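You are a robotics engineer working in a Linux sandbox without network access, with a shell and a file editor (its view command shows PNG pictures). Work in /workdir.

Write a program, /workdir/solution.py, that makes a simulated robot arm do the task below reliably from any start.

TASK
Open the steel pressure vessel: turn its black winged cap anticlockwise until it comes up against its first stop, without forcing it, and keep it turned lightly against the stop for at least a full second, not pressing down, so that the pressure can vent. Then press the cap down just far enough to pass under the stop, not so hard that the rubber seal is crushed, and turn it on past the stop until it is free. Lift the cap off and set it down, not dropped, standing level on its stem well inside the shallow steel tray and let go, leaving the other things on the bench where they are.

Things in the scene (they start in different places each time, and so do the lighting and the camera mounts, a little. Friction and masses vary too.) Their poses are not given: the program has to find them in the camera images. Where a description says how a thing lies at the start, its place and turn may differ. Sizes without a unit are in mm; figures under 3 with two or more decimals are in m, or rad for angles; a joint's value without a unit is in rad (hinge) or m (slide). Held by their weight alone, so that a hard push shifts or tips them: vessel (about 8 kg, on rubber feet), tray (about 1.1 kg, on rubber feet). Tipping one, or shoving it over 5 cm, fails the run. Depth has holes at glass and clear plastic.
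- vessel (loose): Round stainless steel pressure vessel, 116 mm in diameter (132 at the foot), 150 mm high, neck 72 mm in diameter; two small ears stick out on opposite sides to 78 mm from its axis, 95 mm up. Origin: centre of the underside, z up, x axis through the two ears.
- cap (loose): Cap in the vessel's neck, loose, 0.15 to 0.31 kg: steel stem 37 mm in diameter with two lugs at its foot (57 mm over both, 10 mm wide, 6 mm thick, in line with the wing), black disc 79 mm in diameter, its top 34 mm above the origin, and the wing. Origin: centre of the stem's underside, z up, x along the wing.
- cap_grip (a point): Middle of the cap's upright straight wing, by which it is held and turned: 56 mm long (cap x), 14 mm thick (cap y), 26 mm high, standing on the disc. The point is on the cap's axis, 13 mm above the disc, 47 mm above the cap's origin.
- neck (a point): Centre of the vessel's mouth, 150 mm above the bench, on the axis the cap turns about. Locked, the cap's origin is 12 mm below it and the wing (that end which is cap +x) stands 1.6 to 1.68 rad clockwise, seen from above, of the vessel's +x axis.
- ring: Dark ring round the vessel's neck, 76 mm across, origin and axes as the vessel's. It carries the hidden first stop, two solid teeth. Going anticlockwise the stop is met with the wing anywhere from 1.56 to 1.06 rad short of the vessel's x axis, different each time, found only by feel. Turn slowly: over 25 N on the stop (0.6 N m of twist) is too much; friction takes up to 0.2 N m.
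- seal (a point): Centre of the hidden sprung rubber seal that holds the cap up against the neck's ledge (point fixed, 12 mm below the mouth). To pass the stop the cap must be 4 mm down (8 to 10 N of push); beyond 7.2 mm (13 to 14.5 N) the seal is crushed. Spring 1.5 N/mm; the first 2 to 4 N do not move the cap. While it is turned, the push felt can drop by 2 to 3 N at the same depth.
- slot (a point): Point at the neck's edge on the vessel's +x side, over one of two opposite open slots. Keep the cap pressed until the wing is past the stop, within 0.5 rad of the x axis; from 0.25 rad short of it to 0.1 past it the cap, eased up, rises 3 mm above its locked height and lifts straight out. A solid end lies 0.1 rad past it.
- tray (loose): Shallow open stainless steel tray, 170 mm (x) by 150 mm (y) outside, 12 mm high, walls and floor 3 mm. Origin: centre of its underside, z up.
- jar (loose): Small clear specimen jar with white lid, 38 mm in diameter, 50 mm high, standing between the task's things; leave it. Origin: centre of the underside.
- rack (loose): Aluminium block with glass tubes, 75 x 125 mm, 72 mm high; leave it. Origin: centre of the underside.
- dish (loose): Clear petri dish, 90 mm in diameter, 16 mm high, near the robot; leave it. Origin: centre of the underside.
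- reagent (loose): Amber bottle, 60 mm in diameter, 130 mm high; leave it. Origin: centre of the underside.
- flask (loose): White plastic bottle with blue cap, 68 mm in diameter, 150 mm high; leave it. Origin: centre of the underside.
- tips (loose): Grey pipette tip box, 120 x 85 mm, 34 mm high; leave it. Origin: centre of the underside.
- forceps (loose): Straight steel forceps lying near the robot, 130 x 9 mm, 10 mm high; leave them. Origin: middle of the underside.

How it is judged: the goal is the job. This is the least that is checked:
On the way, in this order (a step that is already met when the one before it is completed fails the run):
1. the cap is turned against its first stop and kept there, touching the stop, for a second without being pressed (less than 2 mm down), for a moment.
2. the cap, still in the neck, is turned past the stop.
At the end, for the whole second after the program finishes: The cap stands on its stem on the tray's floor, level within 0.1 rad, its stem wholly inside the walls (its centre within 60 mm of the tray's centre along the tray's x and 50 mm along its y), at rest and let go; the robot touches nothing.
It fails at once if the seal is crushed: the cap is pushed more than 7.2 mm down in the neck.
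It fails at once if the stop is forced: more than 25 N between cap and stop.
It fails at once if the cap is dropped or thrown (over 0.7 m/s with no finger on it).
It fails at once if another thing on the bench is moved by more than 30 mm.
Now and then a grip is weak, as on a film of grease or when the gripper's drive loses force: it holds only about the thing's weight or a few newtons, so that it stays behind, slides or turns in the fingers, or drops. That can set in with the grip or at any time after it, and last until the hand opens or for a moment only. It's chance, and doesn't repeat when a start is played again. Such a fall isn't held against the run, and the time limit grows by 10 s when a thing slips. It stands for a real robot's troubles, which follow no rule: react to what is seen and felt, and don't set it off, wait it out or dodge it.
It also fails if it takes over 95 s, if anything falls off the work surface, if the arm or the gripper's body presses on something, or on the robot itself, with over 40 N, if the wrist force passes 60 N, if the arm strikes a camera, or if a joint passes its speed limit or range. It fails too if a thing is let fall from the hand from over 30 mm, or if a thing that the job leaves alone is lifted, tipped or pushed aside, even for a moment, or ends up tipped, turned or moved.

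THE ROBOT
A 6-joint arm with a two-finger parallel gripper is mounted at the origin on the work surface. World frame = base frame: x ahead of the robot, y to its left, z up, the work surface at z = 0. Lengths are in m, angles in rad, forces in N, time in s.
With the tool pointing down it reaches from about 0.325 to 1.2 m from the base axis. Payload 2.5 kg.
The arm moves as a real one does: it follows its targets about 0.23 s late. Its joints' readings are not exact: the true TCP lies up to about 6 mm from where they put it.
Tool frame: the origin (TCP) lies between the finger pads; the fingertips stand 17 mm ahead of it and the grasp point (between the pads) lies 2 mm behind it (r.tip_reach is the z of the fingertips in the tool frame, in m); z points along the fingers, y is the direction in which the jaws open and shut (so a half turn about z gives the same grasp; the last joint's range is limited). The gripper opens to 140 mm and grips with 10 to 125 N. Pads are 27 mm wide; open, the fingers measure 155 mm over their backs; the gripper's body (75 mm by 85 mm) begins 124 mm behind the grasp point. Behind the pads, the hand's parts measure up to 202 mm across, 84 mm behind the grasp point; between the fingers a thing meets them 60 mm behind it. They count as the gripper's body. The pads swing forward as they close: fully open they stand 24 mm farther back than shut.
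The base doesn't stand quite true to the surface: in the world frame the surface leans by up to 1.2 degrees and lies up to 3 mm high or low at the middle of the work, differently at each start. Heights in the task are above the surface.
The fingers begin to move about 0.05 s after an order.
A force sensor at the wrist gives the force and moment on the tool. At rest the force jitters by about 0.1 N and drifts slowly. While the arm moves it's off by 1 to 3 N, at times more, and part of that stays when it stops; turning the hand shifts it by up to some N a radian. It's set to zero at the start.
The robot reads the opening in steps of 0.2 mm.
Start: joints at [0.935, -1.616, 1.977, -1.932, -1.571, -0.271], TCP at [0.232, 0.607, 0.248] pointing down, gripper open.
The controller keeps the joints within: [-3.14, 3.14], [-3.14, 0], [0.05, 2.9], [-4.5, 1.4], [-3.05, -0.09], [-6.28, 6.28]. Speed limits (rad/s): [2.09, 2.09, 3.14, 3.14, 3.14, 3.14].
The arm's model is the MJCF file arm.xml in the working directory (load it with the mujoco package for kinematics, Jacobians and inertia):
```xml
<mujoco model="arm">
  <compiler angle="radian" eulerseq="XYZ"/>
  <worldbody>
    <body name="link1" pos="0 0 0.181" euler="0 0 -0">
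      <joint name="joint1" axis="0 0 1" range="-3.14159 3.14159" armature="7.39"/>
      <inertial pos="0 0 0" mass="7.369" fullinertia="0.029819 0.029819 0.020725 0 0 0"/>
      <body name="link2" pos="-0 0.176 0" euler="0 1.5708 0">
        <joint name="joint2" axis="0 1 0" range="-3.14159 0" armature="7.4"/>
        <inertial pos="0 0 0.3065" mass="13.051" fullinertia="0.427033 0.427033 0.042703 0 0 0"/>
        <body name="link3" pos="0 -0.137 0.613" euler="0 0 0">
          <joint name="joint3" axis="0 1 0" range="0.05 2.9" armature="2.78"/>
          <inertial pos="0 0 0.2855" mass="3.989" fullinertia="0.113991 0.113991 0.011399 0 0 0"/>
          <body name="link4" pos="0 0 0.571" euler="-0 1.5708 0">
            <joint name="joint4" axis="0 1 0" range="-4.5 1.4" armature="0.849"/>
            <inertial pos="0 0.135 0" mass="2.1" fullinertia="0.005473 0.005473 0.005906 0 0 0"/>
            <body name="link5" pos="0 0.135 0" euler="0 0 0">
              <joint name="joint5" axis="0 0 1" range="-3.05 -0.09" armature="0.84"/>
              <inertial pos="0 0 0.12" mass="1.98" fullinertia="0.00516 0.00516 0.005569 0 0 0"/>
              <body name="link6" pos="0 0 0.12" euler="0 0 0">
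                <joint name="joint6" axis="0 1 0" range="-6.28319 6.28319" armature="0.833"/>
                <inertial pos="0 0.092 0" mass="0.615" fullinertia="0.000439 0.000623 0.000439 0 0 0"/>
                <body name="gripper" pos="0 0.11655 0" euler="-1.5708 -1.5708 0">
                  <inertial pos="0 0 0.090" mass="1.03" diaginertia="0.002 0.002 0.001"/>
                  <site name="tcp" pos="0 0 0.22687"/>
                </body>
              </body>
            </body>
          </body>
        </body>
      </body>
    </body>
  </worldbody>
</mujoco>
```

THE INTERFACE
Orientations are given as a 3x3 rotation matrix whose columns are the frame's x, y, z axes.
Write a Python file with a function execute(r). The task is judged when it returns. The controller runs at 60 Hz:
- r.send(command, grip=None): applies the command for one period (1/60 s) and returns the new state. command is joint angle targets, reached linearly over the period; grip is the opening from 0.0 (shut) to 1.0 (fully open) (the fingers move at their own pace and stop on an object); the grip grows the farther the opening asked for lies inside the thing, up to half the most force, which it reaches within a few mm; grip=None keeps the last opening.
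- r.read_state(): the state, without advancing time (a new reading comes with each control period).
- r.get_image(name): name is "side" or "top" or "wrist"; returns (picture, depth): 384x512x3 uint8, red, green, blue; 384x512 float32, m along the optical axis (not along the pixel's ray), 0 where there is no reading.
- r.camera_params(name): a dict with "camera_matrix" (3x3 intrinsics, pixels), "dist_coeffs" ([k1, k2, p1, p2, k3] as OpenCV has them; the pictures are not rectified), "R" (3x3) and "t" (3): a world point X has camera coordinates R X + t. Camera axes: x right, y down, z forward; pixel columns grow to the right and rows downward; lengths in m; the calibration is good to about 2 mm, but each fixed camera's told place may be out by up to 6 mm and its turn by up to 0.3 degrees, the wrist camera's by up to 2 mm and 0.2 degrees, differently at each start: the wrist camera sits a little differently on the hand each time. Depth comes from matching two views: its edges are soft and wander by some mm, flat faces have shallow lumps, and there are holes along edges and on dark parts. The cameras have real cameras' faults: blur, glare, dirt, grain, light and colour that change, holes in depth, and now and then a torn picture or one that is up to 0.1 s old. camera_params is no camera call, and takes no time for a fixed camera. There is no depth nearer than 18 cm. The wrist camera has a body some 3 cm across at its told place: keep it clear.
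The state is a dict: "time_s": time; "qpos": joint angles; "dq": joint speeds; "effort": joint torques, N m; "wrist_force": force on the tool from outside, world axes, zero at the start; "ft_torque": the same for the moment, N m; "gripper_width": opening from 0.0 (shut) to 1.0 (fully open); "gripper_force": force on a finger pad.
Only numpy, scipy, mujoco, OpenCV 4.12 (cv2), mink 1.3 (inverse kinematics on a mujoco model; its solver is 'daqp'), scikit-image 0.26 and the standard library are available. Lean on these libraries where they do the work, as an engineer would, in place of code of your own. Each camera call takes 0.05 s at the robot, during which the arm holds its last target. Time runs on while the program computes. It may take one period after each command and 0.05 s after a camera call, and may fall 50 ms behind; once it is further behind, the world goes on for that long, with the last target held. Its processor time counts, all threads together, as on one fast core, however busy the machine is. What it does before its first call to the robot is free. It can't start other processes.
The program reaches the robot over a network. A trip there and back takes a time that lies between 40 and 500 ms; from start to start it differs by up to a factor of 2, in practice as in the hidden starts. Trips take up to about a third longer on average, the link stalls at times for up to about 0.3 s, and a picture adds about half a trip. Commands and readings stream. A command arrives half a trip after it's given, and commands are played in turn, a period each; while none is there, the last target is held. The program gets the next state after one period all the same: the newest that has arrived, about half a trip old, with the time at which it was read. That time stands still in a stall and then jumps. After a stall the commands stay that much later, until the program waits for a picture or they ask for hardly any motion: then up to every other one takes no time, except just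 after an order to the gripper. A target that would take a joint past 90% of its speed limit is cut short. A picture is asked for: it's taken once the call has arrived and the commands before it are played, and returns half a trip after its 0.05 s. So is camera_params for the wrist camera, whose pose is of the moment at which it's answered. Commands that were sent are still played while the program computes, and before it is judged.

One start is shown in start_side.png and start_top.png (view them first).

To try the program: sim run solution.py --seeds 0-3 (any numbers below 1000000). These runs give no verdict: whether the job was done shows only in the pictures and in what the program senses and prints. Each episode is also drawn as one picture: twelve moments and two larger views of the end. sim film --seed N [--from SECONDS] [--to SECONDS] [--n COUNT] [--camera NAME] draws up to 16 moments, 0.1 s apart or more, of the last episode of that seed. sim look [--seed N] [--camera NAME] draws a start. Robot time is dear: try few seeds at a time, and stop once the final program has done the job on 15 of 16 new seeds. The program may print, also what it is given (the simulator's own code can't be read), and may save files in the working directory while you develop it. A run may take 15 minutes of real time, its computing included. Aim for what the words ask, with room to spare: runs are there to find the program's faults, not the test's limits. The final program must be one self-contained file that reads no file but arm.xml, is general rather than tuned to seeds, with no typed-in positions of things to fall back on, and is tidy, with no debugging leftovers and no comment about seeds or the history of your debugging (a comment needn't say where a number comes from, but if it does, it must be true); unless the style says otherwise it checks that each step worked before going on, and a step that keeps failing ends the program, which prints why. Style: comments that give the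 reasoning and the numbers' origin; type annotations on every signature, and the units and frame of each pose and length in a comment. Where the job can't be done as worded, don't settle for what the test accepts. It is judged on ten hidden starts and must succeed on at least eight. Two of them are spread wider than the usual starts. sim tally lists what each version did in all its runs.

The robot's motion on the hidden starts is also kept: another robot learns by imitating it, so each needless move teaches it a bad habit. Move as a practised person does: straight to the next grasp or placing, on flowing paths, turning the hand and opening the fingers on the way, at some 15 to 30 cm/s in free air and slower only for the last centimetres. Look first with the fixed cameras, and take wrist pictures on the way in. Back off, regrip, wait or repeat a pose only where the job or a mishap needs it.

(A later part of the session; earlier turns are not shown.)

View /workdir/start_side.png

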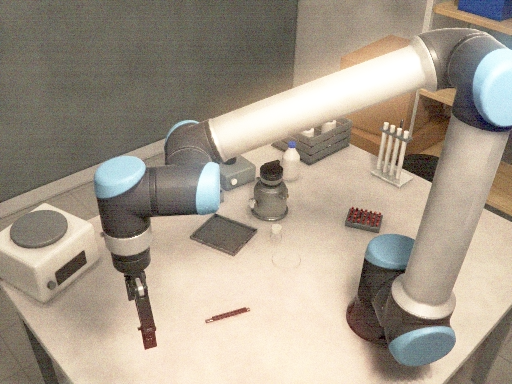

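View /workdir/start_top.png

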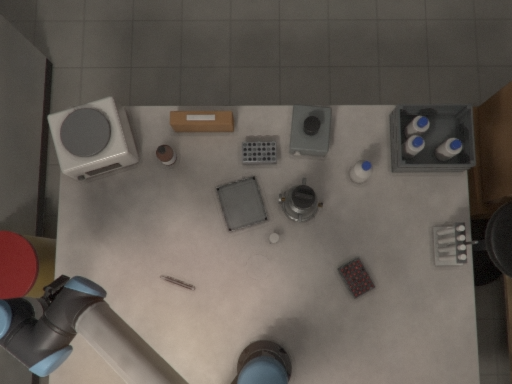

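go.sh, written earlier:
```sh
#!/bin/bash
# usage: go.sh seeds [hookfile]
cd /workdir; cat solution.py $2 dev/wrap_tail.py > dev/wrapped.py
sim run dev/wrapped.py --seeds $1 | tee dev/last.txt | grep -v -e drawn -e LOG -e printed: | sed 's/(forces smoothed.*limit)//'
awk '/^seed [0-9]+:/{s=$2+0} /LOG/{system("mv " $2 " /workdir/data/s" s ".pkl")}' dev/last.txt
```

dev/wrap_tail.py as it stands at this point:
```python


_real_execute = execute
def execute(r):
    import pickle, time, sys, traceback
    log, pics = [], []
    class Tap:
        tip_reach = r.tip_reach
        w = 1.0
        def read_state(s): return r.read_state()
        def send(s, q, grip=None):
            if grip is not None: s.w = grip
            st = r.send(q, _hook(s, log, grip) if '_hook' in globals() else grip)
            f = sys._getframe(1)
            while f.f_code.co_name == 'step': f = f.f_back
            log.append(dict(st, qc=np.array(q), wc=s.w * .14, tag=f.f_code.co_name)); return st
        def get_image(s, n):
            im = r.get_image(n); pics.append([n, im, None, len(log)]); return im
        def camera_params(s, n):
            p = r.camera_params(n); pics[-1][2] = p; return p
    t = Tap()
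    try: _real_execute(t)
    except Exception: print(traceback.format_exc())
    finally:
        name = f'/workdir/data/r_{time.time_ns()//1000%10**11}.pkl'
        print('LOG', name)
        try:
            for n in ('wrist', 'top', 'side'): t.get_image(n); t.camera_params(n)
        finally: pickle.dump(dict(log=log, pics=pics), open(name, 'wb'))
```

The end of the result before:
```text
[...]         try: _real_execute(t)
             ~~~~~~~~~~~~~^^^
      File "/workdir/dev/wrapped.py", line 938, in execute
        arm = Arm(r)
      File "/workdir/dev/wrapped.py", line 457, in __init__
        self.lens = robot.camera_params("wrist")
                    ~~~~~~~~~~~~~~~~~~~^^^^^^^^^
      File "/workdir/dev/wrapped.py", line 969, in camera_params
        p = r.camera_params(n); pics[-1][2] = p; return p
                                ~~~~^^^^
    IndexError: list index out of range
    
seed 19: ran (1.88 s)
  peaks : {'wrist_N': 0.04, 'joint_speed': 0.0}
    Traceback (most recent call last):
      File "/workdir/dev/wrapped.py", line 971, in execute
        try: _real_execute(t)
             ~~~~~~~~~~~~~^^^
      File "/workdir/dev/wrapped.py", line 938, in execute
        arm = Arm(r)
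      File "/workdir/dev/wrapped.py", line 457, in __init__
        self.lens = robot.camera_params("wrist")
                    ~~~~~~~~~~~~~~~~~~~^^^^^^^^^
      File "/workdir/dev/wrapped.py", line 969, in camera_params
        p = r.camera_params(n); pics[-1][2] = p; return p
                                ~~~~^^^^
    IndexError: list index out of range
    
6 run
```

```bash
cd /workdir; python - <<'E'
s=open('dev/wrap_tail.py').read()
s=s.replace("p = r.camera_params(n); pics[-1][2] = p; return p","p = r.camera_params(n)\n            if pics: pics[-1][2] = p\n            return p")
s=s.replace("    t = Tap()\n","    t = Tap()\n    init = View.__init__\n    def spy(self, a, b, p):\n        pics[-1][2] = p; init(self, a, b, p)\n    View.__init__ = spy\n")
open('dev/wrap_tail.py','w').write(s)
E
dev/go.sh 14-17
```

```text
seed 14: ran (34.31 s, 0.24 s of it while the program computed)
  peaks : {'wrist_N': 10.49, 'joint_speed': 0.36}
    10.1 s: the grip gave way
    vented at the stop, 1.14 rad short of the slot
    DBG locked 0.000875155619408603 1.1094848650513034 0.3045692436462197
    DBG held 0.01664265443332375 0.01808461140393551
    DBG lift 0.06 -8.930541911222889e-05
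    DBG crept 0.0022048729461762936 0.003 0.018105778042394993
    DBG fit 4 0.0006411997356424205 [0.49394865 0.11401304 0.04002396] 0.01884679626535573
    32.4 s: the cap stands in the tray
seed 15: ran (32.06 s, 0.27 s of it while the program computed)
  peaks : {'wrist_N': 10.31, 'joint_speed': 0.25}
    vented at the stop, 1.12 rad short of the slot
    DBG locked 0.000721928854710856 0.501414655718468 0.2996971395067794
    DBG held 0.016045470126773414 0.01696819502062569
    DBG lift 0.06 8.889542688450547e-05
    DBG crept 0.0017329063073123346 0.003 0.016932066270446352
    DBG fit 4 0.0006011770158263465 [ 0.62424564 -0.32191617  0.03594649] 0.02202188525501618
    30.3 s: the cap stands in the tray
seed 16: ran (26.05 s, 0.24 s of it while the program computed)
  peaks : {'wrist_N': 10.49, 'joint_speed': 0.27}
    vented at the stop, 1.43 rad short of the slot
    DBG locked 0.0008174643391729756 0.951369444231473 0.29257554127393576
    DBG held 0.016364991420402184 0.017441144698072834
    DBG lift 0.06 -4.9629628487757316e-05
    DBG crept 0.002200203952131996 0.003 0.017486916617486074
    DBG fit 4 0.0006680368951856362 [0.50738425 0.08162121 0.04411192] 0.012465751263983905
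    24.3 s: the cap stands in the tray
seed 17: ran (26.01 s, 0.4 s of it while the program computed)
  peaks : {'wrist_N': 10.09, 'joint_speed': 0.24}
    vented at the stop, 1.39 rad short of the slot
    DBG locked 0.0007141679797209341 0.5363127700644792 0.3150652440993506
    DBG held 0.01599242511649599 0.01699069262999352
    DBG lift 0.06 0.00019532298960722727
    DBG crept 0.002180389745318867 0.003 0.01701145494841236
    DBG fit 4 0.0005931863276618071 [ 0.49902367 -0.2925358   0.03926426] 0.02723666797195321
    24.2 s: the cap stands in the tray
4 run
```

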